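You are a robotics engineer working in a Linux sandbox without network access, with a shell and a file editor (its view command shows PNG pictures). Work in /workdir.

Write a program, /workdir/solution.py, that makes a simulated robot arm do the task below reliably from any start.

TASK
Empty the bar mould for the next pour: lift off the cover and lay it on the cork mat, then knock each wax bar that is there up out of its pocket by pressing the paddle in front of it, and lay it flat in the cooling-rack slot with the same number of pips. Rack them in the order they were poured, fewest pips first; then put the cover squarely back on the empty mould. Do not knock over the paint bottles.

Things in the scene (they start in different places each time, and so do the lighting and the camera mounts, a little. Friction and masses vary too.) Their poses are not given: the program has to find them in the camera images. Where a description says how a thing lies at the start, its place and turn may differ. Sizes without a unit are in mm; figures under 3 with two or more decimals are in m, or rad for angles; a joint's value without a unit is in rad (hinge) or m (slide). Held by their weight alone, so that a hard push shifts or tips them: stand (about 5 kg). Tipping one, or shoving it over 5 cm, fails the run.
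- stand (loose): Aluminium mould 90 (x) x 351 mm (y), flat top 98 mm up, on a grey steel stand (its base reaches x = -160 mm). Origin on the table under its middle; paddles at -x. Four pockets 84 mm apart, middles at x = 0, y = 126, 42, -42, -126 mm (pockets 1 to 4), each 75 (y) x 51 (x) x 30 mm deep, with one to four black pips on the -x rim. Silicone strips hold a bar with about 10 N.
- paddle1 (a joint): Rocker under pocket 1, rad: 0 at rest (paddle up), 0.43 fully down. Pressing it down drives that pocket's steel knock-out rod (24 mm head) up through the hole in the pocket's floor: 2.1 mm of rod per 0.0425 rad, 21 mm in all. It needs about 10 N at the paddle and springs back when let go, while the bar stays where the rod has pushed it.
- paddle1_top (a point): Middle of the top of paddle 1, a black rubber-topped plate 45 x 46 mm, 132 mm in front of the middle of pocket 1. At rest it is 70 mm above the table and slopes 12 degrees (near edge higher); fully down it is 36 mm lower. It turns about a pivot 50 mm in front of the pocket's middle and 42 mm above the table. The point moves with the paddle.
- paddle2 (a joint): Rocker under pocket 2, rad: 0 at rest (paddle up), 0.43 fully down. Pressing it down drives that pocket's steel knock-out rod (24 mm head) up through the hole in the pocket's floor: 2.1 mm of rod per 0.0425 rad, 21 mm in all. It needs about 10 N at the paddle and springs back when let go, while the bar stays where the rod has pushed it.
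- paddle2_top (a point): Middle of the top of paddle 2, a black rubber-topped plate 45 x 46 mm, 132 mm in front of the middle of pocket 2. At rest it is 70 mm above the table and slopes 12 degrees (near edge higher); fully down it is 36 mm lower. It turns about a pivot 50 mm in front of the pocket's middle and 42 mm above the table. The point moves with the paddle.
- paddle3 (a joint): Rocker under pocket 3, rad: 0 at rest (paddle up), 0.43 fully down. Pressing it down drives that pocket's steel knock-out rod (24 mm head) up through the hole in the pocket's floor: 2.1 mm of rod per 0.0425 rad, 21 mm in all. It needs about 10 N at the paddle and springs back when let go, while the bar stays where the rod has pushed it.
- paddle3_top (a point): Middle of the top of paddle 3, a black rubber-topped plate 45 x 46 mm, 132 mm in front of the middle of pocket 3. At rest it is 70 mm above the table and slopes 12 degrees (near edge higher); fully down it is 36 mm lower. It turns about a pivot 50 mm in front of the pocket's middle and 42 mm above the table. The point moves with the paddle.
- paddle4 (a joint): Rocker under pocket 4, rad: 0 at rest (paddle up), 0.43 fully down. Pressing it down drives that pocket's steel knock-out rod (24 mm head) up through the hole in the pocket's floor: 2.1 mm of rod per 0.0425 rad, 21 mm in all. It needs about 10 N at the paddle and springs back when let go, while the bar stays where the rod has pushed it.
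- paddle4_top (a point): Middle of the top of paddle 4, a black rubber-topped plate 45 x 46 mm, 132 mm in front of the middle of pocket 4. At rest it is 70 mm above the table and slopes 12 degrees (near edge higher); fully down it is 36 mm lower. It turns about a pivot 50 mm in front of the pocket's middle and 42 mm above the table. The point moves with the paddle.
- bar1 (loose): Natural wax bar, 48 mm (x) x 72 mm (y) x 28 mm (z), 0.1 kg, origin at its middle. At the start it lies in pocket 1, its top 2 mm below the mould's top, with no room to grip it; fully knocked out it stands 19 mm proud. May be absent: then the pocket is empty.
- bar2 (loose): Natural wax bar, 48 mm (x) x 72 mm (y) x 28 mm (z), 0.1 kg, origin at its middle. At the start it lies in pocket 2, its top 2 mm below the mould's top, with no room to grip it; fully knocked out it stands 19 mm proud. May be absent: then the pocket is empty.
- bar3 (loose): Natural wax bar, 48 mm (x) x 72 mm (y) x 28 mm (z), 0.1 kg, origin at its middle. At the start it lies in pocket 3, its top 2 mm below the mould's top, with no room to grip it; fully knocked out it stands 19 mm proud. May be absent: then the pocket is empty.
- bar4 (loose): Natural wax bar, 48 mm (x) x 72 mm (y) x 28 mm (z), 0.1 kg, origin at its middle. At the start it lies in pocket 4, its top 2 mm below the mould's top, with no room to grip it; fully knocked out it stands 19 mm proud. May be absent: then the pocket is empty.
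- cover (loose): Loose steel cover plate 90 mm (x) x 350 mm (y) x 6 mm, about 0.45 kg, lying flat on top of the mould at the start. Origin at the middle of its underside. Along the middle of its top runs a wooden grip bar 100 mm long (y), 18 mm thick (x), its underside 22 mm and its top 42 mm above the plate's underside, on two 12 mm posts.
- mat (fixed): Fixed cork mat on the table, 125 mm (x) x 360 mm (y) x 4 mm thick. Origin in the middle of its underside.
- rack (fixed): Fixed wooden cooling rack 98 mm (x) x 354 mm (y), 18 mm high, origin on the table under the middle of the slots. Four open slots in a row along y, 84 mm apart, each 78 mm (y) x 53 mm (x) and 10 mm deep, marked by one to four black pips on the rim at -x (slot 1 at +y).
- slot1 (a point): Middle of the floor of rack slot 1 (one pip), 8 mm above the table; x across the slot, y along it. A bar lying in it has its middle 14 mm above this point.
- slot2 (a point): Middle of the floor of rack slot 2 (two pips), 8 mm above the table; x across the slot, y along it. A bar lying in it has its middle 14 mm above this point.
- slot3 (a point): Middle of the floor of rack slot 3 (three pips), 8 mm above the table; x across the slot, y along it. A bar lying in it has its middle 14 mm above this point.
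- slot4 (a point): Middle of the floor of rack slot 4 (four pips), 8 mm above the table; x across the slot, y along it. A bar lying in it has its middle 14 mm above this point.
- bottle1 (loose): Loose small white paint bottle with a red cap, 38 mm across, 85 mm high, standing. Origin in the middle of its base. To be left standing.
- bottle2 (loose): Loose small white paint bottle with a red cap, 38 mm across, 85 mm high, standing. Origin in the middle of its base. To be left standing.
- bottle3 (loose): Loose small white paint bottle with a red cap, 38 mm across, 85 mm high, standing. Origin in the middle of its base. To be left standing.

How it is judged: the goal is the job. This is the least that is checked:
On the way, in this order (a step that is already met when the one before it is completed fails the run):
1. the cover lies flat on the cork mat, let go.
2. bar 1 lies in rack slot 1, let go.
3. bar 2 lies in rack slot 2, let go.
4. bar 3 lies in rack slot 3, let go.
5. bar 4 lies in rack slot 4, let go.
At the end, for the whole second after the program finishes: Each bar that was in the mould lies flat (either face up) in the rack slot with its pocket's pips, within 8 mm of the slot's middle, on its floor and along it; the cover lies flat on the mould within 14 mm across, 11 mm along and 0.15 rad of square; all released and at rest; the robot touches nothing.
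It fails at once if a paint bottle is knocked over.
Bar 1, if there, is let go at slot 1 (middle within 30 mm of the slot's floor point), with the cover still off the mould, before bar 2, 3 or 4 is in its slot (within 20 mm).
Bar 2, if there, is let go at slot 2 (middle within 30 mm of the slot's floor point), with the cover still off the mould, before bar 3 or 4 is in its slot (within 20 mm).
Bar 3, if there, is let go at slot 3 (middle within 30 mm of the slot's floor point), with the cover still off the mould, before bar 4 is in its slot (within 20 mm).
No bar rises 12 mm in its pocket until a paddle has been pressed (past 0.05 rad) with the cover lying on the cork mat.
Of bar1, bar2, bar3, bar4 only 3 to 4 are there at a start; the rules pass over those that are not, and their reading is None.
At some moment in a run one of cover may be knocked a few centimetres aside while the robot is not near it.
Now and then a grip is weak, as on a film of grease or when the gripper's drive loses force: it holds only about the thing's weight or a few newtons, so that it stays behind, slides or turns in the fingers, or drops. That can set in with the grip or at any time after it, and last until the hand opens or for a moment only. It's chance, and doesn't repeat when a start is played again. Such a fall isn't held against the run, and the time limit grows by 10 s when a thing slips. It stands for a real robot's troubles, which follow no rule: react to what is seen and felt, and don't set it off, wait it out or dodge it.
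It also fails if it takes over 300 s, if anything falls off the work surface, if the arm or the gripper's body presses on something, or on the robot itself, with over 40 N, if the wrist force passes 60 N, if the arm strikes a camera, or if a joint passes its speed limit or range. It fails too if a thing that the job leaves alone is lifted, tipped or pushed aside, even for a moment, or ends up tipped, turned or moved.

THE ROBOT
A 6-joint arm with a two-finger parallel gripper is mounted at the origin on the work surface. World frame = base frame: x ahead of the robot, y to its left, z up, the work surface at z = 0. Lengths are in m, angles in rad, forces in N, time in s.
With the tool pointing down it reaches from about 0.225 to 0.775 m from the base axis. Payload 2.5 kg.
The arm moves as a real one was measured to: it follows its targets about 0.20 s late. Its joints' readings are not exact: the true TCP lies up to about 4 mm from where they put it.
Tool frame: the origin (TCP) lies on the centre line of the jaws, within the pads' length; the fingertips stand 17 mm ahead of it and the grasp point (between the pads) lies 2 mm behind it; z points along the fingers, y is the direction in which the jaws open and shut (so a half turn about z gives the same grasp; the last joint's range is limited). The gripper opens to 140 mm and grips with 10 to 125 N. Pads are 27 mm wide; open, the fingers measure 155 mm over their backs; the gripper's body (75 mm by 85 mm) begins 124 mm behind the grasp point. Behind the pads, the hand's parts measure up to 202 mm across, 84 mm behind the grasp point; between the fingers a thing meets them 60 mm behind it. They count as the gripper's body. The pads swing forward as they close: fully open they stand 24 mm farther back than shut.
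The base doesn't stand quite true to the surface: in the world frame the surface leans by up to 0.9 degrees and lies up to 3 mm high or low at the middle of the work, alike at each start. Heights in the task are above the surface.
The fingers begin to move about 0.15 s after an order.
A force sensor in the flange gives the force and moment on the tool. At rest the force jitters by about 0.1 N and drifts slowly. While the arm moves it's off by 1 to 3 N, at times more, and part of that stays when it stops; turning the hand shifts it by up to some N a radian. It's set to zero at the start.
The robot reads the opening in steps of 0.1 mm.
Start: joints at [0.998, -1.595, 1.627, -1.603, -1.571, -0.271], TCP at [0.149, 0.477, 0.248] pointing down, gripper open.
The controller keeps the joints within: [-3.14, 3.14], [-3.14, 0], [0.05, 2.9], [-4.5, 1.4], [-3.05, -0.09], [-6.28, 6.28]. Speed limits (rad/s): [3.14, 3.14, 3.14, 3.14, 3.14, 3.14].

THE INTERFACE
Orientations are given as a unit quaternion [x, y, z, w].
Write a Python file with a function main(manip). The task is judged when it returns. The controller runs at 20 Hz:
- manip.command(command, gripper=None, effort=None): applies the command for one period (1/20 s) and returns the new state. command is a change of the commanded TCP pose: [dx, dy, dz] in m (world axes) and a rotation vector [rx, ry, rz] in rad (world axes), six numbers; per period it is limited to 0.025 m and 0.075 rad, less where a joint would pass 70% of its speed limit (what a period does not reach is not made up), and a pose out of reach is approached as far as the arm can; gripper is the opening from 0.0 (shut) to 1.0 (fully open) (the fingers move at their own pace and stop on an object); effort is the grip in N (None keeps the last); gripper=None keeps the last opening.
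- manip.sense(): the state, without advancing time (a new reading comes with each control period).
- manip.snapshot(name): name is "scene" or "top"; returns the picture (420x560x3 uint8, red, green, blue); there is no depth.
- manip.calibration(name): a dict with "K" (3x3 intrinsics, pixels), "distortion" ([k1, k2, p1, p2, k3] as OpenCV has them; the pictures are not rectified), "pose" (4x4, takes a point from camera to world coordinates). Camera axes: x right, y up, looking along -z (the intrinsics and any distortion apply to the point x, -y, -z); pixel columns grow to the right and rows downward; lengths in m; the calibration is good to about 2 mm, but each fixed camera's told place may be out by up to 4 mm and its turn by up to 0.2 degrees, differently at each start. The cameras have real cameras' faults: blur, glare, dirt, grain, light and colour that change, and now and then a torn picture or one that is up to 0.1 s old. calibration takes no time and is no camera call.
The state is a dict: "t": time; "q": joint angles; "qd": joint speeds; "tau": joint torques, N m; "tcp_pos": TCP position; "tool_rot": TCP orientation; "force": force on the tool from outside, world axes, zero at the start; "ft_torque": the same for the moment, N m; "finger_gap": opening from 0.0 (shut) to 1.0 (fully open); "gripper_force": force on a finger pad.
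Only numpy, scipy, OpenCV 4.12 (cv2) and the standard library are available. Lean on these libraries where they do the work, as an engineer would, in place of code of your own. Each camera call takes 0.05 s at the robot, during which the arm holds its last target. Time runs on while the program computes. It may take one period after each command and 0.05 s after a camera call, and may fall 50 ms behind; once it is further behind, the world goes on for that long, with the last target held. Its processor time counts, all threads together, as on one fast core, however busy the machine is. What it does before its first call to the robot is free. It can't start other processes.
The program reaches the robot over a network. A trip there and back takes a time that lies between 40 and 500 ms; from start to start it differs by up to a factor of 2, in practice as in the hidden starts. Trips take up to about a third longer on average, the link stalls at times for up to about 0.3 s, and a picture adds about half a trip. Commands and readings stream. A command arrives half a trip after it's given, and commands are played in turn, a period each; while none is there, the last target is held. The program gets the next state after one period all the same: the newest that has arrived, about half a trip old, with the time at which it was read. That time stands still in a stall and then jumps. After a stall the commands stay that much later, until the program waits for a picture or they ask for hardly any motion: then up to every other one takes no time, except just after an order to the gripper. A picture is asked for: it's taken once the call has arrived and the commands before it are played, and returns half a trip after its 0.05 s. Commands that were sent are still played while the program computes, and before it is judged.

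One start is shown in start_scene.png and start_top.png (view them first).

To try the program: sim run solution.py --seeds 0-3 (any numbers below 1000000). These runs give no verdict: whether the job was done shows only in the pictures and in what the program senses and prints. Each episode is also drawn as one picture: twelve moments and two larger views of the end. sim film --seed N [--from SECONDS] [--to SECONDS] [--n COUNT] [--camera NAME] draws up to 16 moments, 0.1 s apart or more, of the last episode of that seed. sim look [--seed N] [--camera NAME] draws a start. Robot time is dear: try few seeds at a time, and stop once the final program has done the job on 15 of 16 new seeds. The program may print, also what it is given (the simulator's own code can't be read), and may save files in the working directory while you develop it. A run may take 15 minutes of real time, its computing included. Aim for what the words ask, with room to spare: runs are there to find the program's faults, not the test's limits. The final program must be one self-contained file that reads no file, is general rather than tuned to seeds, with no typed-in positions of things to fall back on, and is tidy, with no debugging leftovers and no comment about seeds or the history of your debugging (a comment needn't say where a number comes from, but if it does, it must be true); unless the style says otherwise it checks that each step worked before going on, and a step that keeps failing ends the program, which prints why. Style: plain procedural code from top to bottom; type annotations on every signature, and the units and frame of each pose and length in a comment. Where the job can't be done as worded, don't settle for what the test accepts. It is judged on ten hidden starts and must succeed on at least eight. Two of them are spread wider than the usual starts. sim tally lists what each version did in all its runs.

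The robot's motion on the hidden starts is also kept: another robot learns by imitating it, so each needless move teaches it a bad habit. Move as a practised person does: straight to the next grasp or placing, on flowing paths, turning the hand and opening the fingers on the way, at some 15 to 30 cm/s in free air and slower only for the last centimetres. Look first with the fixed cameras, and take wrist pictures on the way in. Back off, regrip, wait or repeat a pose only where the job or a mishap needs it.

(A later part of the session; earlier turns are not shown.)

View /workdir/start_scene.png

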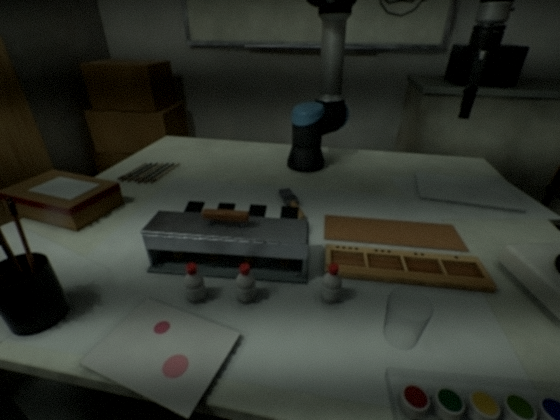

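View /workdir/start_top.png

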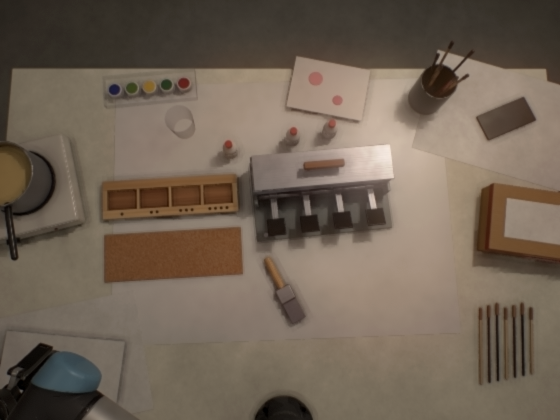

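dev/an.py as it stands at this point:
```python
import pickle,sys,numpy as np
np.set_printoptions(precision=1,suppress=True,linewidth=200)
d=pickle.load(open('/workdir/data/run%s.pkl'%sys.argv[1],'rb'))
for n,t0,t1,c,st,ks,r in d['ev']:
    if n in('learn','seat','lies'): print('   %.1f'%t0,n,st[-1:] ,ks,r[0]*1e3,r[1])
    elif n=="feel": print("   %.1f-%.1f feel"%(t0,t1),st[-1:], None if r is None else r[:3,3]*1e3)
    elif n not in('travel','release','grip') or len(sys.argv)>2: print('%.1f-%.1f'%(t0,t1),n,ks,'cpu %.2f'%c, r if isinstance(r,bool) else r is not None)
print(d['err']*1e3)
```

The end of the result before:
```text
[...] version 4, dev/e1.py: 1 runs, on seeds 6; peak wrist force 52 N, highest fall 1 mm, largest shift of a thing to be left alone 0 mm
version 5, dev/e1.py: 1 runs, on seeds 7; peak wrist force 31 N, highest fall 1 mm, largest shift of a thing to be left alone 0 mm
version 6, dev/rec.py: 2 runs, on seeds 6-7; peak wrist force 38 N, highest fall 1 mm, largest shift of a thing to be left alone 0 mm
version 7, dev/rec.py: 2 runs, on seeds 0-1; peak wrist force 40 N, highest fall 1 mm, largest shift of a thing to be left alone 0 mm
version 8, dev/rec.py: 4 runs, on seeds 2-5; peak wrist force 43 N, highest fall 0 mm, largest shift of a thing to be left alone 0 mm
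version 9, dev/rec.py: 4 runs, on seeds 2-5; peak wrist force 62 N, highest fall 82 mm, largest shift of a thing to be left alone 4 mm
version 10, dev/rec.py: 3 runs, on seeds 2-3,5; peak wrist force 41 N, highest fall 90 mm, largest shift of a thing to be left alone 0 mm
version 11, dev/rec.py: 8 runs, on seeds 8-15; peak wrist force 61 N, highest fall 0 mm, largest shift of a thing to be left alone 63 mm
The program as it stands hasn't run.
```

```bash
cd /workdir && sed -n 1001,1110p solution.py; cat dev/mk.py; cat dev/h_drop.py; python -m pyflakes solution.py
```

```text
            aside = off_the_rim(rig.states[begun:], idle, down)
        down = down @ frame(*aside)
        follow(rig, [(backed(down, above + 0.002), SLOW)])
        catch_up(rig, 0.0015)
        if np.linalg.norm(rig.states[-1]["force"][:2] - idle[:2]) > 5:  # against a wall, so it is inside
            follow(rig, [(lifted, SLOW)])
            return None
    return None


def tip_over(rig: Rig, site: Site, k: int, size: Sequence[float]) -> None:
    """Lean a held bar that stood on its side or end (size in m) over slot k and let it fall flat."""
    lean = (0, -0.75, 0) if size == BAR_ON_SIDE else (0.6 * np.sign(ROW[k]), 0, 0)
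    leaning = slot_pose(rig, site, k) @ frame(turn=lean)
    lowest = apply(leaning, box((0, 0, 0), size))[:, 2].min()
    rim = slot_pose(rig, site, k)[2, 3] - BAR[2] / 2 + RACK_TOP - SLOT_FLOOR
    travel(rig, bar_grasp(moved(leaning, (0, 0, rim + 0.002 - lowest)), size), 0.02, 0.01, held=size[0])
    release(rig, size[0] + 0.016)
    follow(rig, [(backed(rig.target, 0.035), SLOW)])


def recover_bar(rig: Rig, site: Site, k: int, lost_at: Array) -> None:
    """Find bar k near the TCP world pose at which it was last held, and handle it until it is felt in its slot."""
    for _ in range(TRIES + 1):
        pose, size = find_bar(rig, site, k, lost_at[:3, 3])
        pose = feel_top(rig, site, pose, size)
        slot = site.bars[k] = slot_pose(rig, site, k)
        if size == BAR and lies_at(pose, slot, (0.006, 0.006, 0.003), 0.15):
            return
        print(f"bar {k + 1} is not in its slot; taking it again")
        if lies_at(pose, lost_at @ HAND_DOWN, (0.009, 0.009, 0.025), 0.15) and lies_at(pose, slot, (0.015,) * 3, 0.15):
            site.nudge = relative(slot, lost_at)[0][:2] - relative(slot, pose)[0][:2]  # let go on the rim
        sunk = locate(rig, site.mould) @ frame(0, ROW[k], BAR_PROUD - 0.017)
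        if size == BAR and lies_at(pose, sunk, (0.006, 0.006, 0.012), 0.15):
            knock_out(rig, site, k)
            gripped = take_from_pocket(rig, site, k)
        elif size == BAR and drag_clear(rig, site, pose):
            lost_at = rig.target
            continue
        else:
            feel_down_to(rig, bar_grasp(moved(pose, slot[:3, :2] @ site.nudge), size), size[0] + 0.018, 0.016)
            gripped = grip(rig, size[0])
        if gripped and size != BAR:
            tip_over(rig, site, k, size)
            lost_at = rig.target
            continue
        touch = lay_in_slot(rig, site, k) if gripped else None
        if touch is not None:
            release(rig, BAR[0] + 0.016, touch)
            return
        lost_at = let_go(rig, size[0])
    raise JobFailed(f"bar {k + 1} does not go into its slot")


def rack_bar(rig: Rig, site: Site, k: int) -> None:
    """Move knocked-out bar k from its pocket to its slot."""
    for _ in range(TRIES):
        gripped = take_from_pocket(rig, site, k)
        grasp = rig.target
        touch = lay_in_slot(rig, site, k) if gripped else None
        if touch is not None:
            release(rig, BAR[0] + 0.016, touch)
            site.nudge = relative(slot_pose(rig, site, k), rig.target)[0][:2]
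            learn(rig, lambda e: touch[2, 3] - bar_grasp(slot_pose(rig, site, k, e), BAR)[2, 3], 0.003)
            site.bars[k] = slot_pose(rig, site, k)
            return
        lost_at = let_go(rig, BAR[0])
        if not stayed_behind(grasp, lost_at, FINGERTIP - BAR_GRASP):
            break
        print(f"bar {k + 1} stayed in its pocket; taking it again")
    print(f"bar {k + 1} was not felt to reach its slot's floor; looking for it")
    recover_bar(rig, site, k, lost_at)


def confirm_bar(rig: Rig, site: Site, k: int, views: list[View]) -> bool:
    """Check in pictures that bar k lies in its slot; if in doubt, see to it and return False."""
    if shows_in_slot(rig, site, k, views):
        return True
    recover_bar(rig, site, k, bar_grasp(slot_pose(rig, site, k) @ frame(*site.nudge), BAR))
    return False


# ---------------------------------------------------------------- the job

def main(manip: Any) -> None:
    """Do the whole job, or print why it had to stop."""
    state = manip.sense()
    rig = Rig(manip, {name: manip.calibration(name) for name in ERROR_INDEX}, hand_pose(state), [state])
    try:
        site = survey(rig)
        uncover(rig, site)
        order = sorted(site.bars)
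        for previous, k in zip([None] + order, order):
            knock_out(rig, site, k)
            if previous is not None:
                views = look(rig)
                pose = track_cover(rig, views, site.cover, MAT_TOP)
                site.cover = site.cover if pose is None else pose
                confirm_bar(rig, site, previous, views)
            rack_bar(rig, site, k)
        hover_over_cover(rig, site)
        views = look(rig)
        if not confirm_bar(rig, site, order[-1], views):
            hover_over_cover(rig, site)
            views = look(rig)
        put_cover_back(rig, site, spot_cover(rig, site, views, MAT_TOP))
        print(f"done: bars {[k + 1 for k in order]} are racked and the cover is back on")
    except JobFailed as reason:
        print(f"stopped: {reason}")
# builds a recording copy of the solution: python dev/mk.py [hook file]
import sys
s=open('/workdir/solution.py').read()
s+='''

import pickle as _pk, time as _tm, builtins as _b
_EV=[]; _LOG=[]; _PICS=[]; _G={}
def _now(): return _LOG[-1][2]['t'] if _LOG else 0
def print(*a): _b.print('%.1f'%_now(),*a)
class _M:
    def __init__(s,m): s.m=m
    def sense(s): return s.m.sense()
    def calibration(s,n): return s.m.calibration(n)
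    def snapshot(s,n):
        im=s.m.snapshot(n); _PICS.append((len(_LOG),_now(),n,im,_G['rig'].error.copy(),list(_ST))); return im
    def command(s,c,gripper=None,effort=None):
        c,gripper,effort=_hook(c,gripper,effort)
        st=s.m.command(c,gripper,effort); _LOG.append((_G['rig'].target[:3,3]+c[:3],gripper,st,tuple(_ST))); return st
def _hook(c,g,e): return c,g,e
_ST=[]
def _wrap(n):
    f=globals()[n]
    def g(*a,**k):
        if a and isinstance(a[0],Rig): _G['rig']=a[0]
        if len(a)>1 and isinstance(a[1],Site): _G['site']=a[1]
        _ST.append(n); t=_now(); c=_tm.process_time()
        try: r=f(*a,**k)
        finally: _ST.pop()
        _EV.append((n,t,_now(),_tm.process_time()-c,tuple(_ST),[x for x in a if isinstance(x,int)],r if n not in('survey',) else None))
        return r
    globals()[n]=g
for _n in 'survey uncover carry_cover hover_over_cover hover_over_paddle knock_out take_from_pocket feel_top lay_in_slot tip_over recover_bar shows_in_slot track_cover find_cover find_bar find_bars put_cover_back feel grip release travel stand_clear'.split(): _wrap(_n)
_learn=learn
def learn(rig,mis,sp):
    v=np.atleast_1d(mis(rig.error)); e=rig.error; _learn(rig,mis,sp)
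    _EV.append(('learn',_now(),_now(),0,tuple(_ST),[],(v,e is not rig.error)))
_lies=lies_at
def lies_at(p,g,s,y):
    r=_lies(p,g,s,y); _EV.append(('lies',_now(),_now(),0,tuple(_ST),[],(np.r_[relative(g,p)],r))); return r
_main=main
def _plain(x):
    if isinstance(x,tuple): return tuple(_plain(i) for i in x)
    return x
def main(m):
    cal={n:m.calibration(n) for n in('top','scene')}; i=int(abs(cal['top']['pose'][0,3])*1e7)%100000; _b.print('ID',i)
    try: _main(_M(m))
    finally:
        st=_G.get('site')
        _pk.dump(dict(cal=cal,ev=[_plain(e) for e in _EV],log=_LOG,pics=_PICS,err=_G['rig'].error,site=st and {k:_plain(v) for k,v in st.__dict__.items()}),open('/workdir/data/run%d.pkl'%i,'wb'))
'''
if len(sys.argv)>1: s+=open(sys.argv[1]).read()
open('/workdir/dev/rec.py','w').write(s)
import os
_PLAN=eval(open('/workdir/dev/plan.txt').read())
_D={'n':0,'count':{}}
_fo=follow
def follow(rig,legs,opening=None,from_leg=0,held=0.0):
    if held and 'recover_bar' not in _ST:
        key='bar' if held>.03 else 'cover'; i=_D['count'][key]=_D['count'].get(key,-1)+1
        fr=_PLAN.get(key,{}).get(i)
        if fr is not None:
            a=rig.target[:2,3].copy(); _D['drop']=(a,np.linalg.norm(legs[-1][0][:2,3]-a)*fr)
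    return _fo(rig,legs,opening,from_leg,held)
def _hook(c,g,e):
    rig=_G['rig']
    if 'drop' in _D and np.linalg.norm(rig.target[:2,3]-_D['drop'][0])>_D['drop'][1]:
        del _D['drop']; _D['n']=2; print('INJECT drop'); return c,(gap(rig)+.012)/.14,10
    if _D['n']:
        _D['n']-=1
        if not _D['n']: return c,0.,10
    return c,g,e
_rb=rack_bar
def rack_bar(rig,site,k):
    if k in _PLAN.get('off',{}): site.nudge=np.array(_PLAN['off'][k]); print('INJECT off',site.nudge)
    _rb(rig,site,k)
    if k in _PLAN.get('off',{}): print('nudge',site.nudge); site.nudge=np.zeros(2)
```

```bash
cd /workdir && python dev/mk.py && sim run dev/rec.py --seeds 10,13 2>&1 | tail -30; sim tally | tail -3
```

```text
seed 10: ran (54.44 s, 0.26 s of it while the program computed)
  peaks (forces smoothed over 0.04 s; joint_speed as a share of its limit): {'wrist_N': 37.0, 'joint_speed': 0.26}
  printed:
    ID 76141
    52.9 done: bars [2, 3, 4] are racked and the cover is back on
seed 13: ran (59.01 s, 0.23 s of it while the program computed)
  peaks (forces smoothed over 0.04 s; joint_speed as a share of its limit): {'wrist_N': 34.76, 'joint_speed': 0.26}
  printed:
    ID 52961
    50.9 the cover slipped out; taking it again
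    57.5 done: bars [1, 2, 3] are racked and the cover is back on
seed 10 drawn, picture: /workdir/pics/film_48_10.png
seed 13 drawn, picture: /workdir/pics/film_48_13.png
2 run
version 11, dev/rec.py: 8 runs, on seeds 8-15; peak wrist force 61 N, highest fall 0 mm, largest shift of a thing to be left alone 63 mm
version 12, dev/rec.py: 2 runs, on seeds 10,13; peak wrist force 37 N, highest fall 0 mm, largest shift of a thing to be left alone 0 mm
The program as it stands hasn't run.
```

View /workdir/pics/film_48_10.png

```bash
cd /workdir && python dev/an.py 76141 | tail -30; python dev/an.py 52961 | tail -40; ls -t pics | head -20; grep -l "63" /tmp/bash_jobs.*/*/stdout 2>/dev/null | xargs grep -l "seed 10: " | head
```

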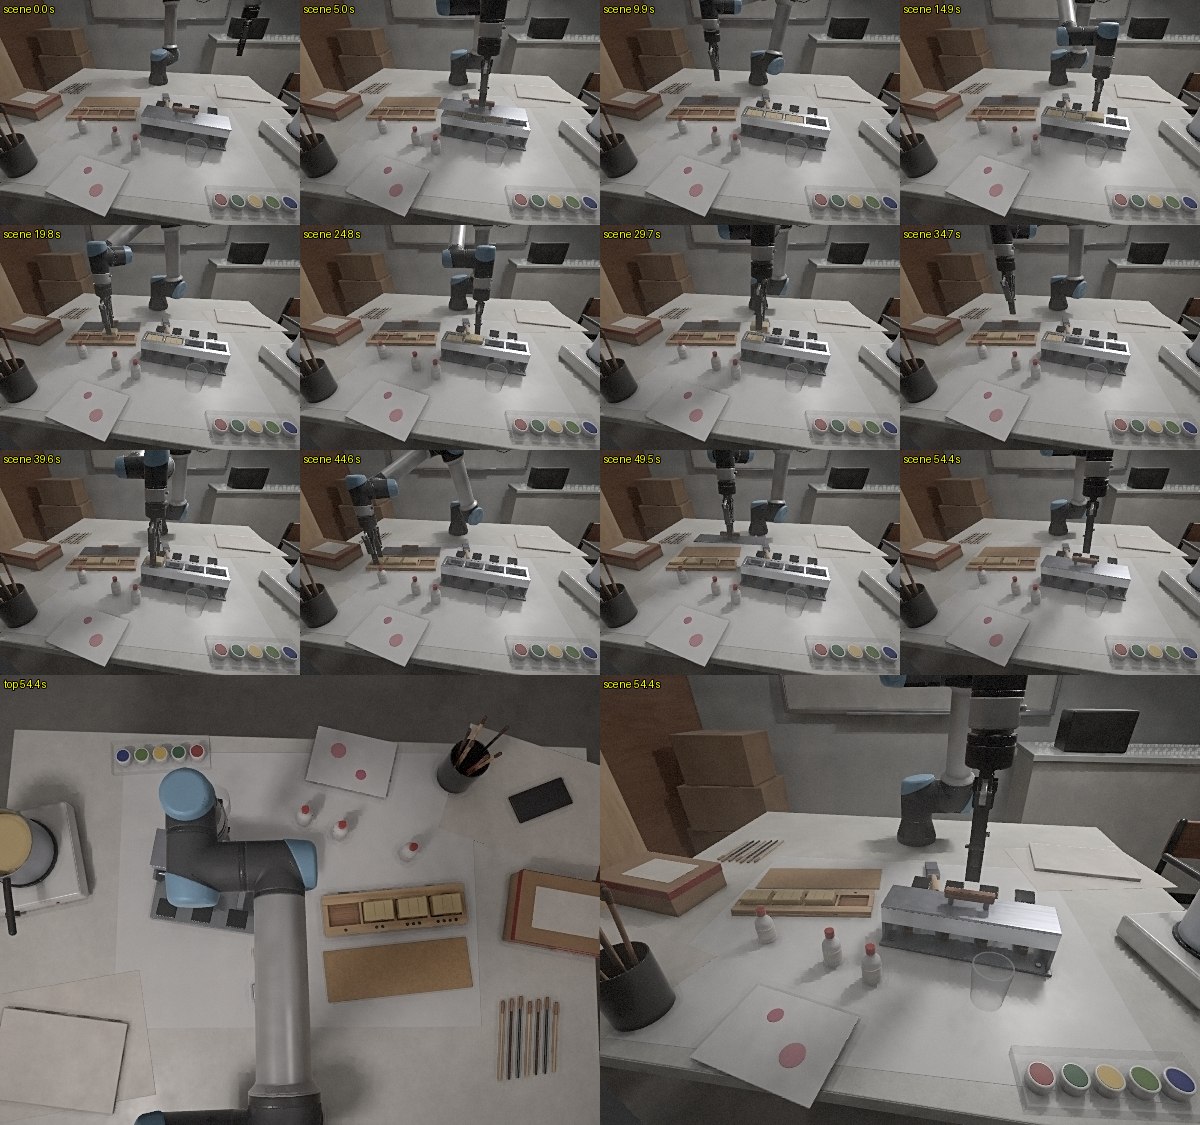

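```text
25.6-25.6 track_cover [] cpu 0.03 True
25.6-25.6 shows_in_slot [1] cpu 0.00 True
   28.5 learn ('take_from_pocket',) [] [-0.7] True
25.6-28.6 take_from_pocket [2] cpu 0.07 True
   31.1-33.1 feel ('lay_in_slot',) [ 507.4 -282.5   38.2]
28.6-33.1 lay_in_slot [2] cpu 0.11 True
   33.4 learn () [] [0.6] True
   36.0-37.2 feel ('knock_out',) [455.9  57.9  45.3]
   37.2 learn ('knock_out',) [] [-0.2] True
33.4-37.2 knock_out [3] cpu 0.10 False
37.2-37.2 track_cover [] cpu 0.03 True
37.2-37.2 shows_in_slot [2] cpu 0.00 True
   40.0 learn ('take_from_pocket',) [] [-0.] True
37.2-40.0 take_from_pocket [3] cpu 0.06 True
   42.5-44.3 feel ('lay_in_slot',) [ 517.4 -365.9   38.6]
40.0-44.3 lay_in_slot [3] cpu 0.10 True
   44.6 learn () [] [0.3] True
44.6-46.2 hover_over_cover [] cpu 0.05 False
46.2-46.2 shows_in_slot [3] cpu 0.00 True
   46.2 lies ('track_cover',) [] [  3.6  -3.3  -0.    0.    0.  -23.6] True
46.2-46.2 track_cover [] cpu 0.07 True
   46.2 lies () [] [-0.  -0.   0.  -0.1 -0.1 -0. ] True
   50.5-51.9 feel ('carry_cover',) [602.3 167.1 129.9]
46.2-52.1 carry_cover [True] cpu 0.14 True
   52.9 lies ('track_cover',) [] [-5.9 -2.4  0.   0.   0.  -0.9] True
52.9-52.9 track_cover [] cpu 0.02 True
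   52.9 lies ('put_cover_back',) [] [-0.  0. -0.  0. -0.  0.] True
   52.9 lies ('put_cover_back',) [] [-0.  0. -0.  0. -0.  0.] True
46.2-52.9 put_cover_back [True] cpu 0.19 False
[-2.5  0.2 -9.2 -0.1  0.3 -1.7  0.4  0.3 -0.6 -0.5 -2.5 -2.1 -2.2  0.6 -1.5]
   15.2 learn ('knock_out',) [] [-4.5] True
12.1-15.2 knock_out [0] cpu 0.07 False
   17.5 learn ('take_from_pocket',) [] [0.] True
15.2-17.6 take_from_pocket [0] cpu 0.07 True
   20.3-22.2 feel ('lay_in_slot',) [552.8 356.8  34.7]
17.6-22.2 lay_in_slot [0] cpu 0.12 True
   22.4 learn () [] [1.9] True
   25.8-27.4 feel ('knock_out',) [ 464.4 -197.5   48.4]
   27.4 learn ('knock_out',) [] [-1.5] True
22.4-27.4 knock_out [1] cpu 0.13 False
27.4-27.4 track_cover [] cpu 0.04 True
27.4-27.4 shows_in_slot [0] cpu 0.00 True
   30.1 learn ('take_from_pocket',) [] [-0.] True
27.4-30.1 take_from_pocket [1] cpu 0.06 True
   32.8-34.6 feel ('lay_in_slot',) [537.8 274.   32.9]
30.1-34.6 lay_in_slot [1] cpu 0.11 True
   34.9 learn () [] [-0.7] True
   38.3-39.5 feel ('knock_out',) [ 457.2 -281.3   49.3]
   39.6 learn ('knock_out',) [] [-0.8] True
34.9-39.6 knock_out [2] cpu 0.12 False
39.6-39.6 track_cover [] cpu 0.03 True
39.6-39.6 shows_in_slot [1] cpu 0.00 True
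   42.4 learn ('take_from_pocket',) [] [0.] True
39.6-42.4 take_from_pocket [2] cpu 0.06 True
   45.1-46.9 feel ('lay_in_slot',) [522.9 191.3  33.7]
42.4-46.9 lay_in_slot [2] cpu 0.12 True
   47.2 learn () [] [-0.5] True
47.2-48.7 hover_over_cover [] cpu 0.04 False
48.7-48.7 shows_in_slot [2] cpu 0.00 True
   48.7 lies ('track_cover',) [] [3.1 8.  0.  0.  0.  4.1] True
48.7-48.7 track_cover [] cpu 0.07 True
   48.7 lies () [] [-0.   0.  -0.  -0.1  0.1  0. ] True
   55.6-56.6 feel ('carry_cover',) [ 591.5 -249.4  136.3]
48.7-56.8 carry_cover [True] cpu 0.22 False
   57.5 lies ('track_cover',) [] [ -5.8   2.9   0.   -0.   -0.  -16.7] True
57.5-57.5 track_cover [] cpu 0.02 True
   57.5 lies ('put_cover_back',) [] [-0.  0. -0. -0. -0.  0.] True
   57.5 lies ('put_cover_back',) [] [-0.  0. -0. -0. -0.  0.] True
48.7-57.5 put_cover_back [True] cpu 0.26 False
[ -1.5   3.  -10.2  -1.2  -0.1  -5.   -0.5   0.9   0.3  -0.3   0.2  -1.5   2.1  -0.2   1.3]
film_48_13.png
film_48_10.png
film_46_15.png
film_46_14.png
film_46_13.png
film_46_12.png
film_46_11.png
film_46_10.png
film_46_9.png
film_46_8.png
film_38_5.png
film_37_3.png
film_37_2.png
film_35_5.png
film_35_4.png
film_33_3.png
film_33_2.png
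film_31_5.png
film_31_4.png
film_31_3.png
```

```bash
cd /workdir && for f in $(grep -l "film_46_10" /tmp/bash_jobs.*/*/stdout 2>/dev/null); do echo == $f; head -70 $f; done | head -120; sim --help; ls -t data | head -12
```

View /workdir/pics/film_46_10.png

```text
usage: sim [-h] {run,look,film,tally} ...

positional arguments:
  {run,look,film,tally}

options:
  -h, --help            show this help message and exit
run52961.pkl
run76141.pkl
run73064.pkl
run16721.pkl
run24639.pkl
run30224.pkl
run851.pkl
run90121.pkl
run9909.pkl
run17030.pkl
run49593.pkl
run26672.pkl
```

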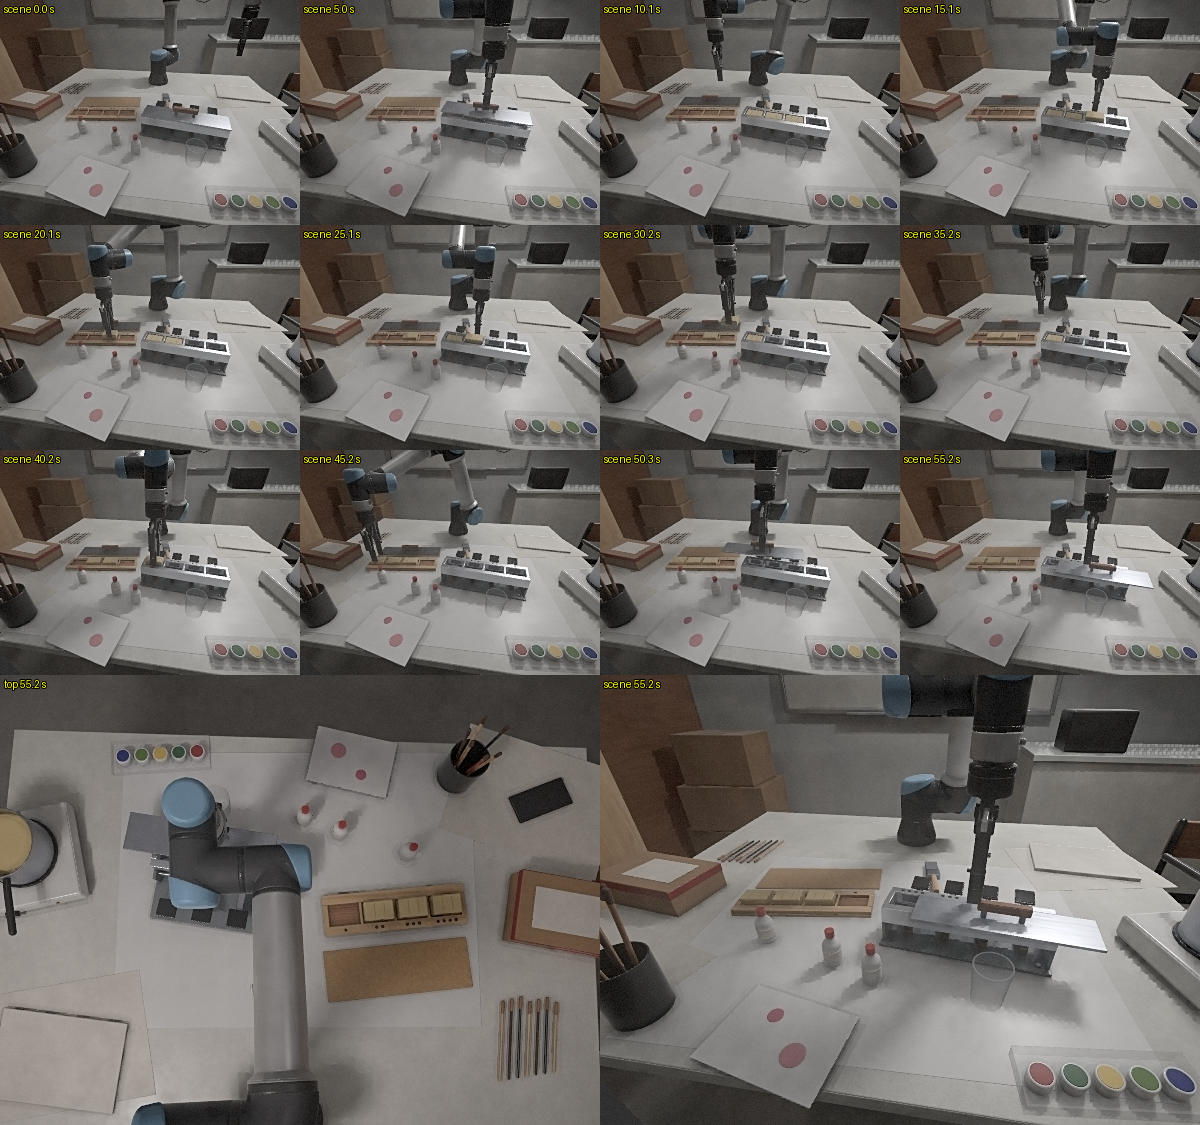

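```bash
cd /workdir && cat > dev/fl.py <<'E'
import sys,cv2,numpy as np
rows=[]
for f in sys.argv[1:]:
    im=cv2.imread(f); a=im[0:225,0:300]; b=im[450:675,900:1200]
    a=cv2.resize(a,None,fx=1.5,fy=1.5,interpolation=cv2.INTER_CUBIC);b=cv2.resize(b,None,fx=1.5,fy=1.5,interpolation=cv2.INTER_CUBIC)
    r=np.hstack([a,b])[70:]; cv2.putText(r,f[-9:-4],(5,15),0,.5,(0,255,255),1); rows.append(r)
if len(rows)%2: rows.append(rows[0]*0)
cv2.imwrite('m.png',np.vstack([np.hstack(rows[i:i+2]) for i in range(0,len(rows),2)]))
E
python dev/fl.py pics/film_46_{8,9,10,11,12,13,14,15}.png; sim tally --help
```

View /workdir/m.png

```text
usage: sim tally [-h] [program]

positional arguments:
  program

options:
  -h, --help  show this help message and exit
```

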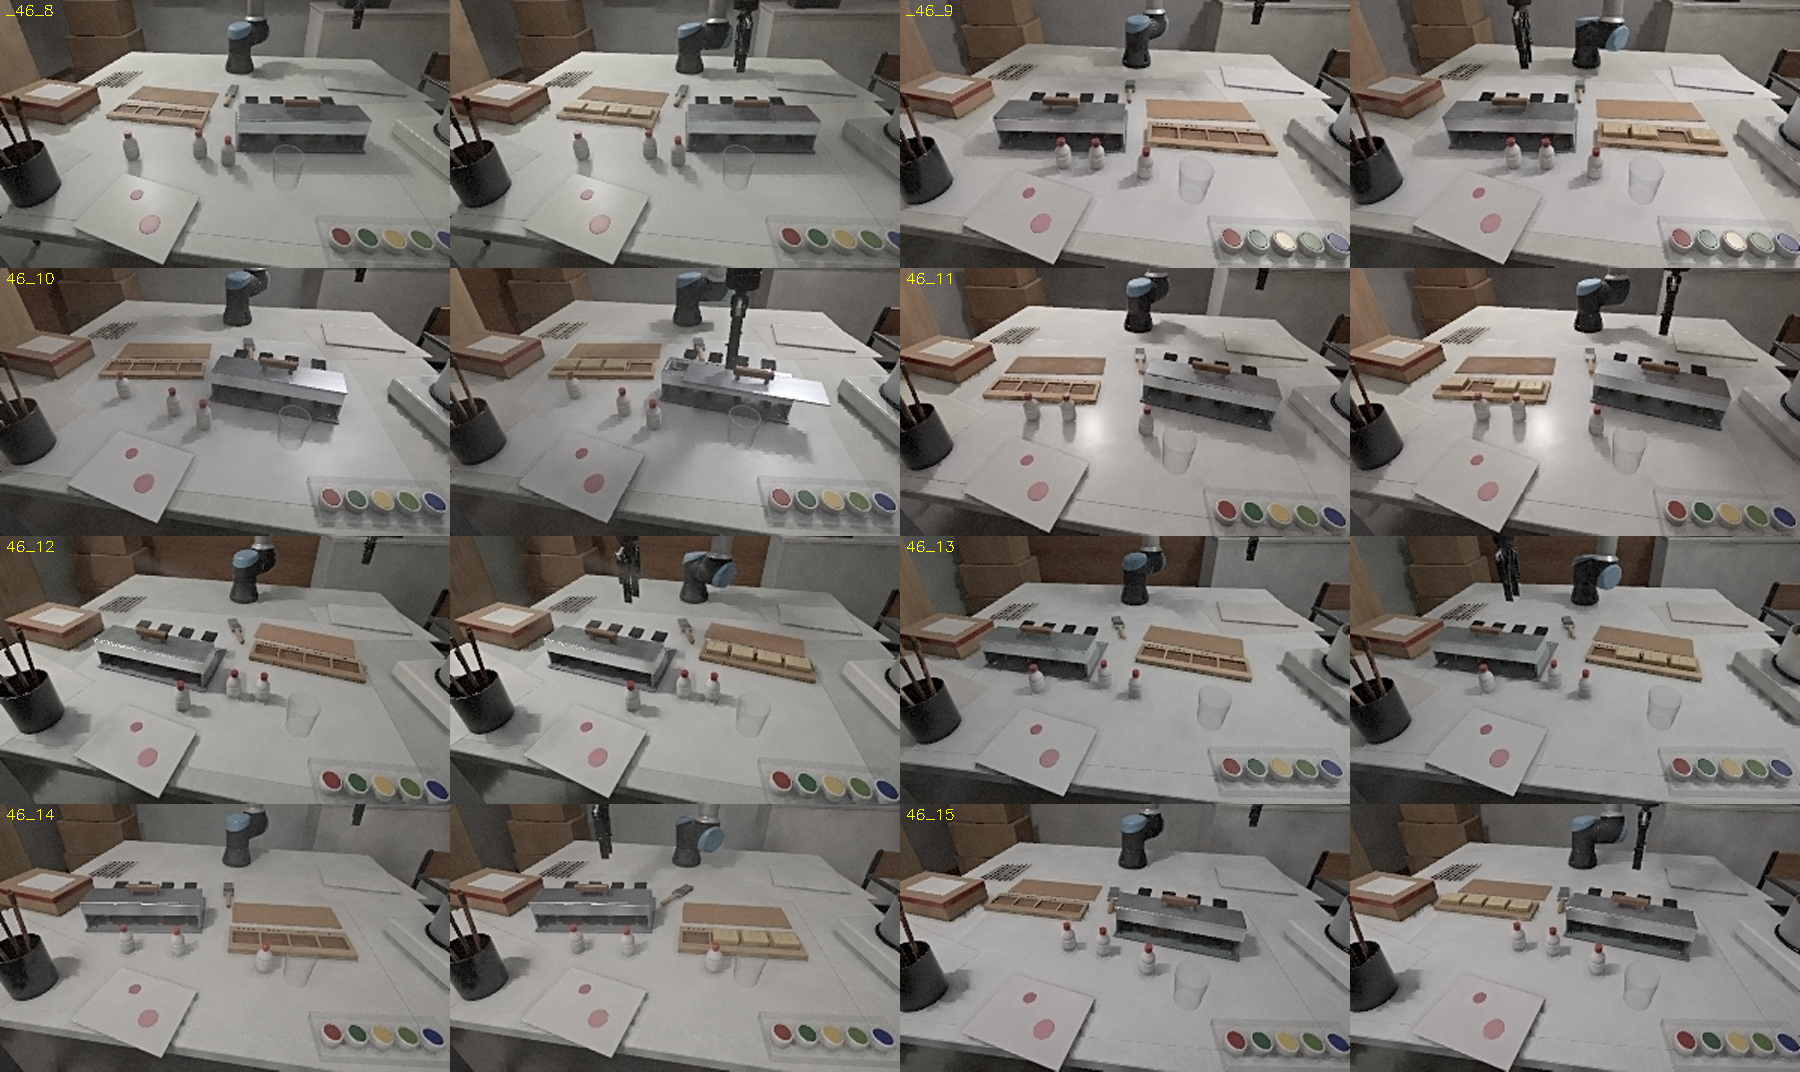

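View /workdir/pics/film_46_14.png

```bash
cd /workdir && sim film --seed 14 --camera top --n 16; cat dev/pics.py
```

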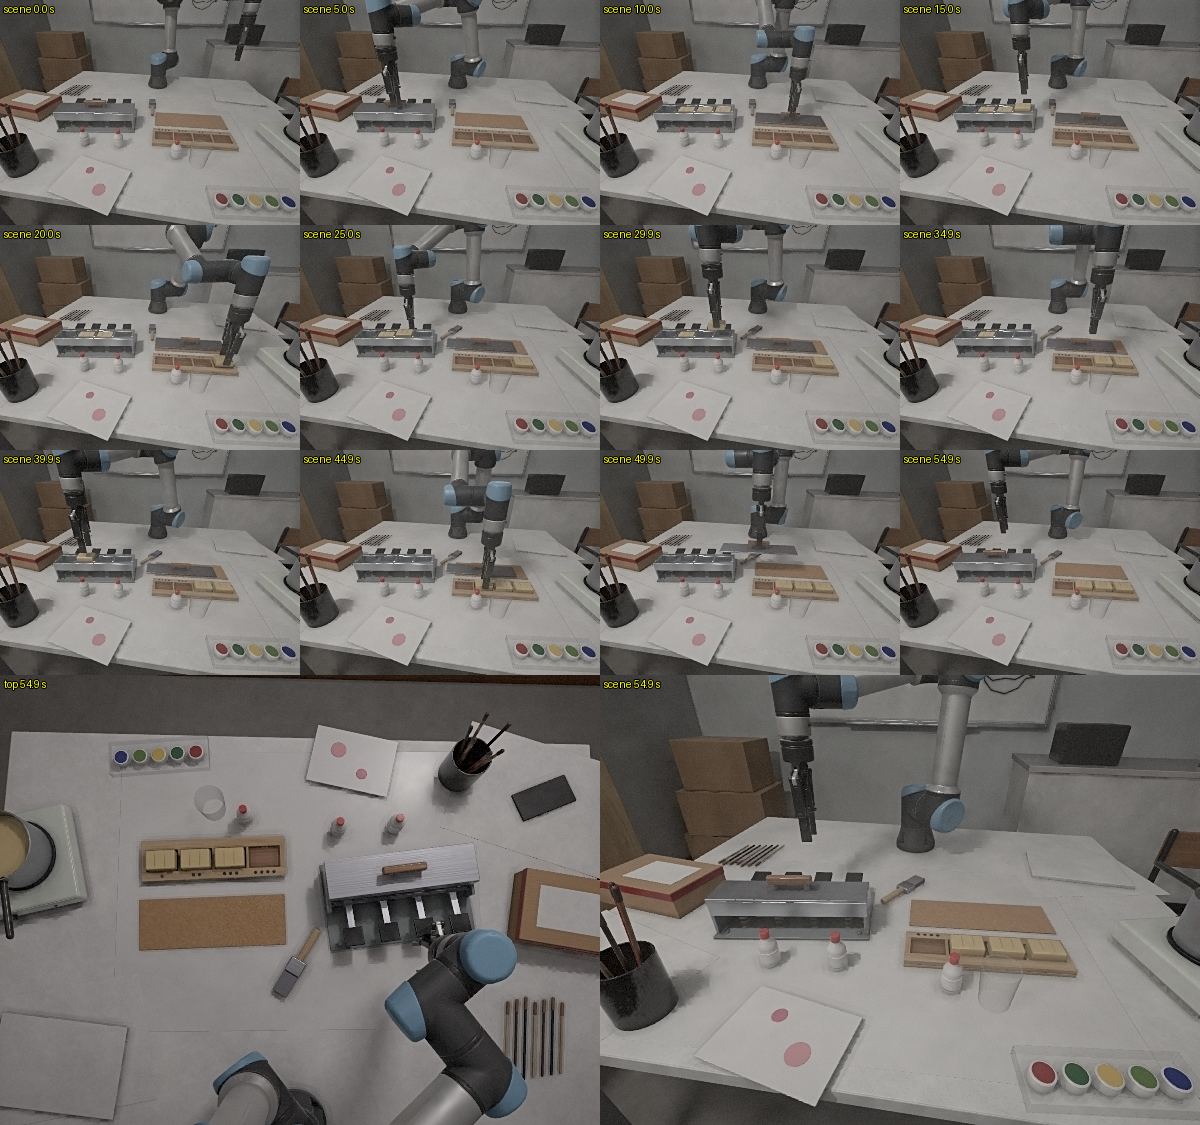

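```text
picture: /workdir/pics/part_3_14.png
import pickle,sys,cv2,numpy as np
d=pickle.load(open('/workdir/data/run%s.pkl'%sys.argv[1],'rb')); t0,t1=map(float,sys.argv[2:4]); o=[]
for i,t,n,im,e,st in d['pics']:
    if t0<=t<=t1:
        z=np.clip(im[...,::-1]/np.percentile(im,90)*220,0,255).astype('u1'); z=z[110:340,70:490] if n=='top' else z[120:350,70:490]
        z=cv2.resize(z,None,fx=2,fy=2,interpolation=cv2.INTER_CUBIC); cv2.putText(z,'%.1f'%t,(5,20),0,.7,(0,0,255),2); o.append(z)
if len(o)%2:o.append(o[0]*0)
cv2.imwrite('/workdir/m.png',np.vstack([np.hstack(o[i:i+2]) for i in range(0,len(o),2)]))
```

```bash
cd /workdir && sim film --seed 14 --camera top --from 20.5 --to 25 --n 12
```

```text
picture: /workdir/pics/part_4_14.png
```

View /workdir/pics/part_4_14.png

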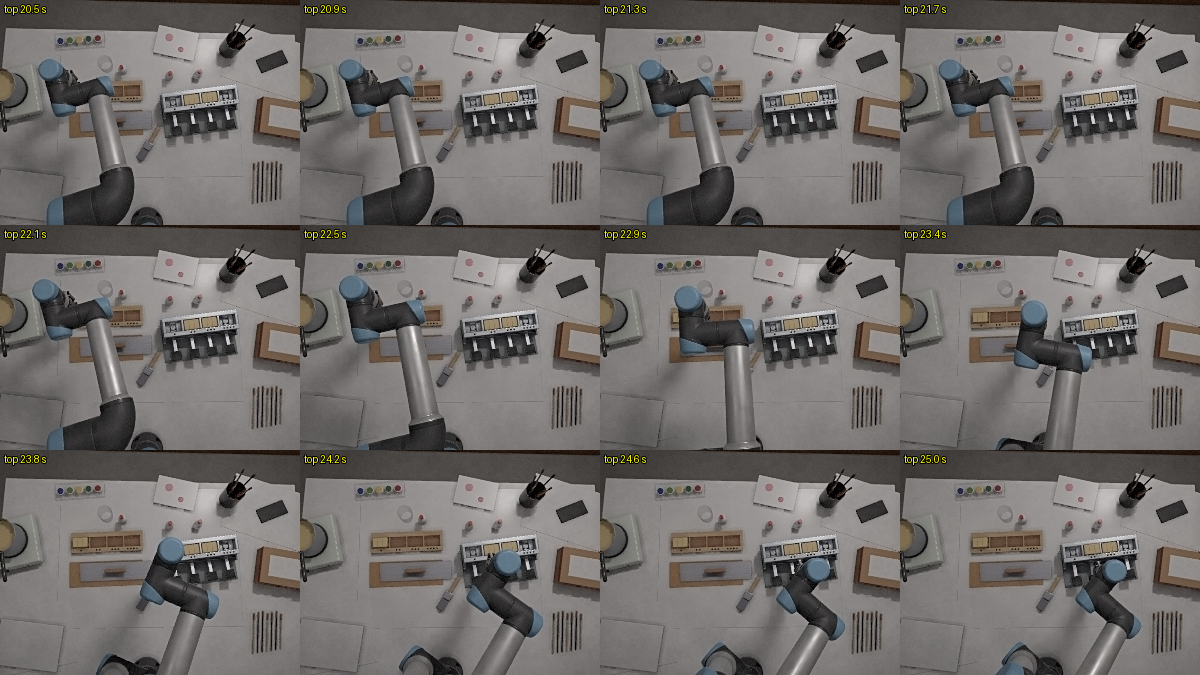

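```bash
cd /workdir && python - <<'E'
s=open('solution.py').read()
old="""            return False
        if lies_at(site.cover, last, (0.006, 0.006, 0.015), 0.1):
"""
new="""            return False
        site.cover = level
        if lies_at(level, last, (0.006, 0.006, 0.015), 0.1):
"""
assert old in s
open('solution.py','w').write(s.replace(old,new))
E
echo "{'bar':{0:.2,1:.5,2:.75,3:.93}}" > dev/plan.txt; python dev/mk.py dev/h_drop.py && sim run dev/rec.py --seeds 3; sim tally | tail -2
```

```text
seed 3: ran (176.87 s, 2.45 s of it while the program computed)
  peaks (forces smoothed over 0.04 s; joint_speed as a share of its limit): {'wrist_N': 33.74, 'joint_speed': 0.64}
  printed:
    ID 49593
    17.5 INJECT drop
    18.3 bar 1 was not felt to reach its slot's floor; looking for it
    26.9 bar 1 is not in its slot; taking it again
    38.8 bar 1 is not in its slot; taking it again
    57.1 INJECT drop
    57.9 bar 2 was not felt to reach its slot's floor; looking for it
    65.3 bar 2 is not in its slot; taking it again
    82.8 INJECT drop
    83.6 bar 3 was not felt to reach its slot's floor; looking for it
    91.5 bar 3 is not in its slot; taking it again
    107.2 bar 3 is not in its slot; taking it again
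    122.6 bar 3 is not in its slot; taking it again
    137.8 bar 3 is not in its slot; taking it again
    153.3 bar 3 is not in its slot; taking it again
    168.6 bar 3 is not in its slot; taking it again
    175.4 stopped: bar 3 does not go into its slot
seed 3 drawn, picture: /workdir/pics/film_49_3.png
1 run
version 13, dev/rec.py: 1 runs, on seeds 3; peak wrist force 34 N, highest fall 95 mm, largest shift of a thing to be left alone 0 mm
The program as it stands hasn't run.
```

```bash
cd /workdir && python dev/an.py 49593 | awk '$1+0>80 && $1+0<125' | head -70; python dev/pics.py 49593 83 125
```

View /workdir/m.png

```text
   81.2 learn ('take_from_pocket',) [] [0.4] True
81.2-83.3 lay_in_slot [2] cpu 0.07 False
83.6-85.9 stand_clear [] cpu 0.07 False
83.6-85.9 find_bar [2] cpu 0.48 True
   88.3-91.2 feel ('feel_top',) [523.3 190.   78.2]
85.9-91.5 feel_top [] cpu 0.15 True
   91.5 lies ('recover_bar',) [] [ -44.9   49.1 -129.6   -0.1   -0.3  567.5] False
   92.0-95.8 feel ('recover_bar',) None
96.2-98.9 tip_over [2] cpu 0.08 False
98.9-101.2 stand_clear [] cpu 0.06 False
98.9-101.2 find_bar [2] cpu 0.41 True
   103.9-107.0 feel ('feel_top',) [573.3 253.5  67.5]
101.2-107.2 feel_top [] cpu 0.15 True
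   107.2 lies ('recover_bar',) [] [ -2.2   3.6 -82.   -0.7 750.   -1.7] False
   107.8-111.1 feel ('recover_bar',) None
111.5-114.1 tip_over [2] cpu 0.08 False
114.1-116.6 stand_clear [] cpu 0.07 False
114.1-116.6 find_bar [2] cpu 0.52 True
   119.3-122.4 feel ('feel_top',) [572.8 253.   67.5]
116.6-122.6 feel_top [] cpu 0.16 True
   122.6 lies ('recover_bar',) [] [ -2.7   2.7 -81.5  -0.4 750.   -1. ] False
   123.2-126.5 feel ('recover_bar',) None
```

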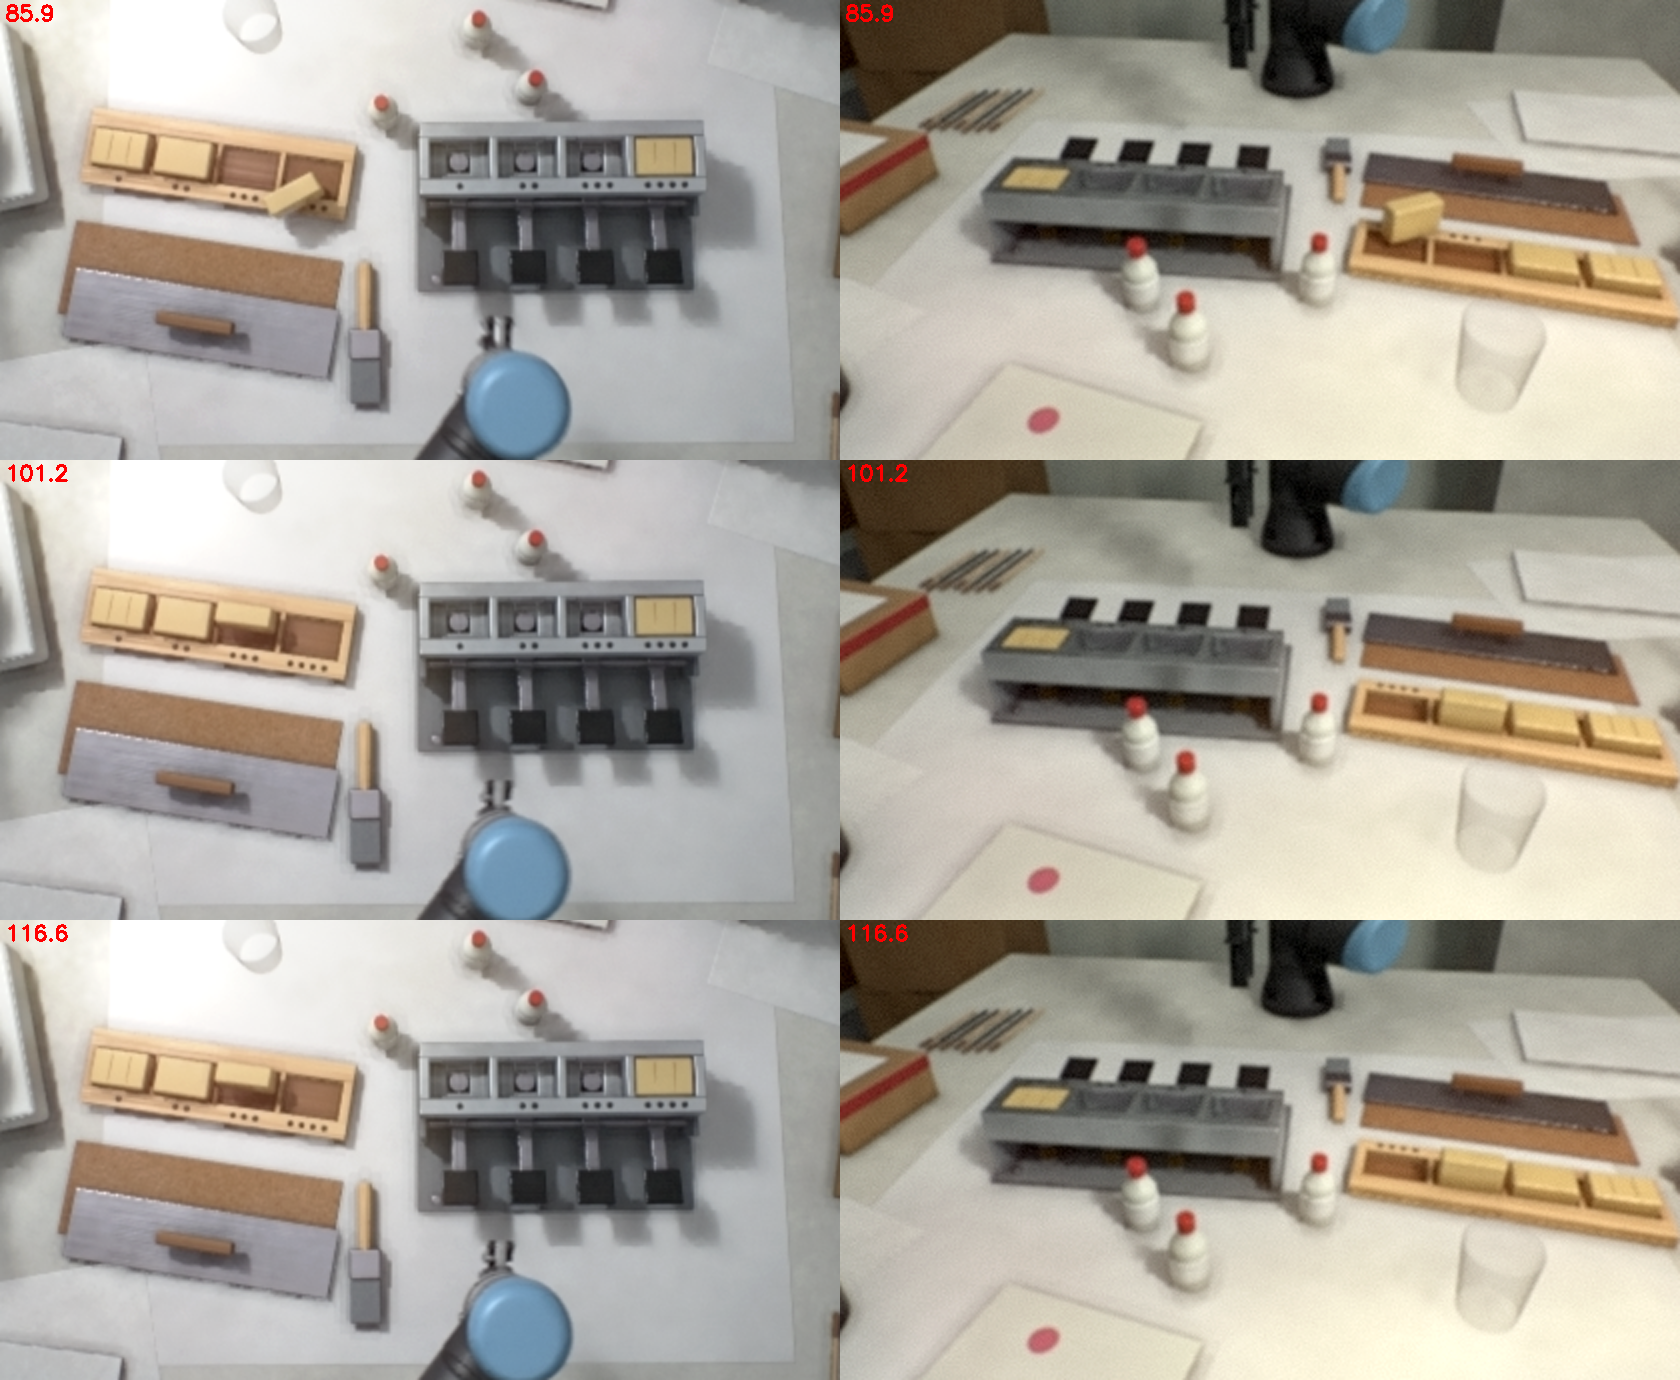

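```bash
cd /workdir && python - <<'E'
s=open('solution.py').read()
a=s.index("def tip_over"); b=s.index("def recover_bar")
s=s[:a]+'''def tip_over(rig: Rig, site: Site, k: int, size: Sequence[float]) -> None:
    """Set a held bar that stood on its side or end (size in m) down leaning in slot k, and let it fall flat."""
    slot, side = slot_pose(rig, site, k), np.sign(ROW[k])
    if size == BAR_ON_SIDE:
        leaning = slot @ frame(x=0.007, turn=(0, -0.8, 0))
    else:
        leaning = slot @ frame(y=0.015 * side, turn=(0.6 * side, 0, 0))
    sunk = slot[2, 3] - BAR[2] / 2 - apply(leaning, box((0, 0, 0), size))[:, 2].min()  # m, low edge under the floor
    down = moved(bar_grasp(leaning, size), (0, 0, sunk))
    touch = None
    if travel(rig, moved(down, (0, 0, RACK_TOP - SLOT_FLOOR + 0.004)), 0.02, 0.01, held=size[0]):
        rest(rig, 10)
        touch = feel(rig, moved(down, (0, 0, -0.003)), threshold=4.0, lead=0.002)
    release(rig, size[0] + 0.016, touch)
    follow(rig, [(backed(rig.target, 0.035), SLOW)])


'''+s[b:]
open('solution.py','w').write(s)
E
python dev/mk.py dev/h_drop.py && sim run dev/rec.py --seeds 3; sim tally | tail -2
```

```text
seed 3: ran (149.59 s, 1.8 s of it while the program computed)
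  peaks (forces smoothed over 0.04 s; joint_speed as a share of its limit): {'wrist_N': 36.23, 'joint_speed': 0.54}
  printed:
    ID 49593
    17.6 INJECT drop
    18.5 bar 1 was not felt to reach its slot's floor; looking for it
    26.4 bar 1 is not in its slot; taking it again
    38.4 bar 1 is not in its slot; taking it again
    56.7 INJECT drop
    57.4 bar 2 was not felt to reach its slot's floor; looking for it
    68.2 bar 2 is not in its slot; taking it again
    85.9 INJECT drop
    86.8 bar 3 was not felt to reach its slot's floor; looking for it
    95.0 bar 3 is not in its slot; taking it again
    114.2 bar 3 is not in its slot; taking it again
    131.9 INJECT drop
    132.7 bar 4 was not felt to reach its slot's floor; looking for it
    148.0 done: bars [1, 2, 3, 4] are racked and the cover is back on
seed 3 drawn, picture: /workdir/pics/film_50_3.png
1 run
version 14, dev/rec.py: 1 runs, on seeds 3; peak wrist force 36 N, highest fall 95 mm, largest shift of a thing to be left alone 0 mm
The program as it stands hasn't run.
```

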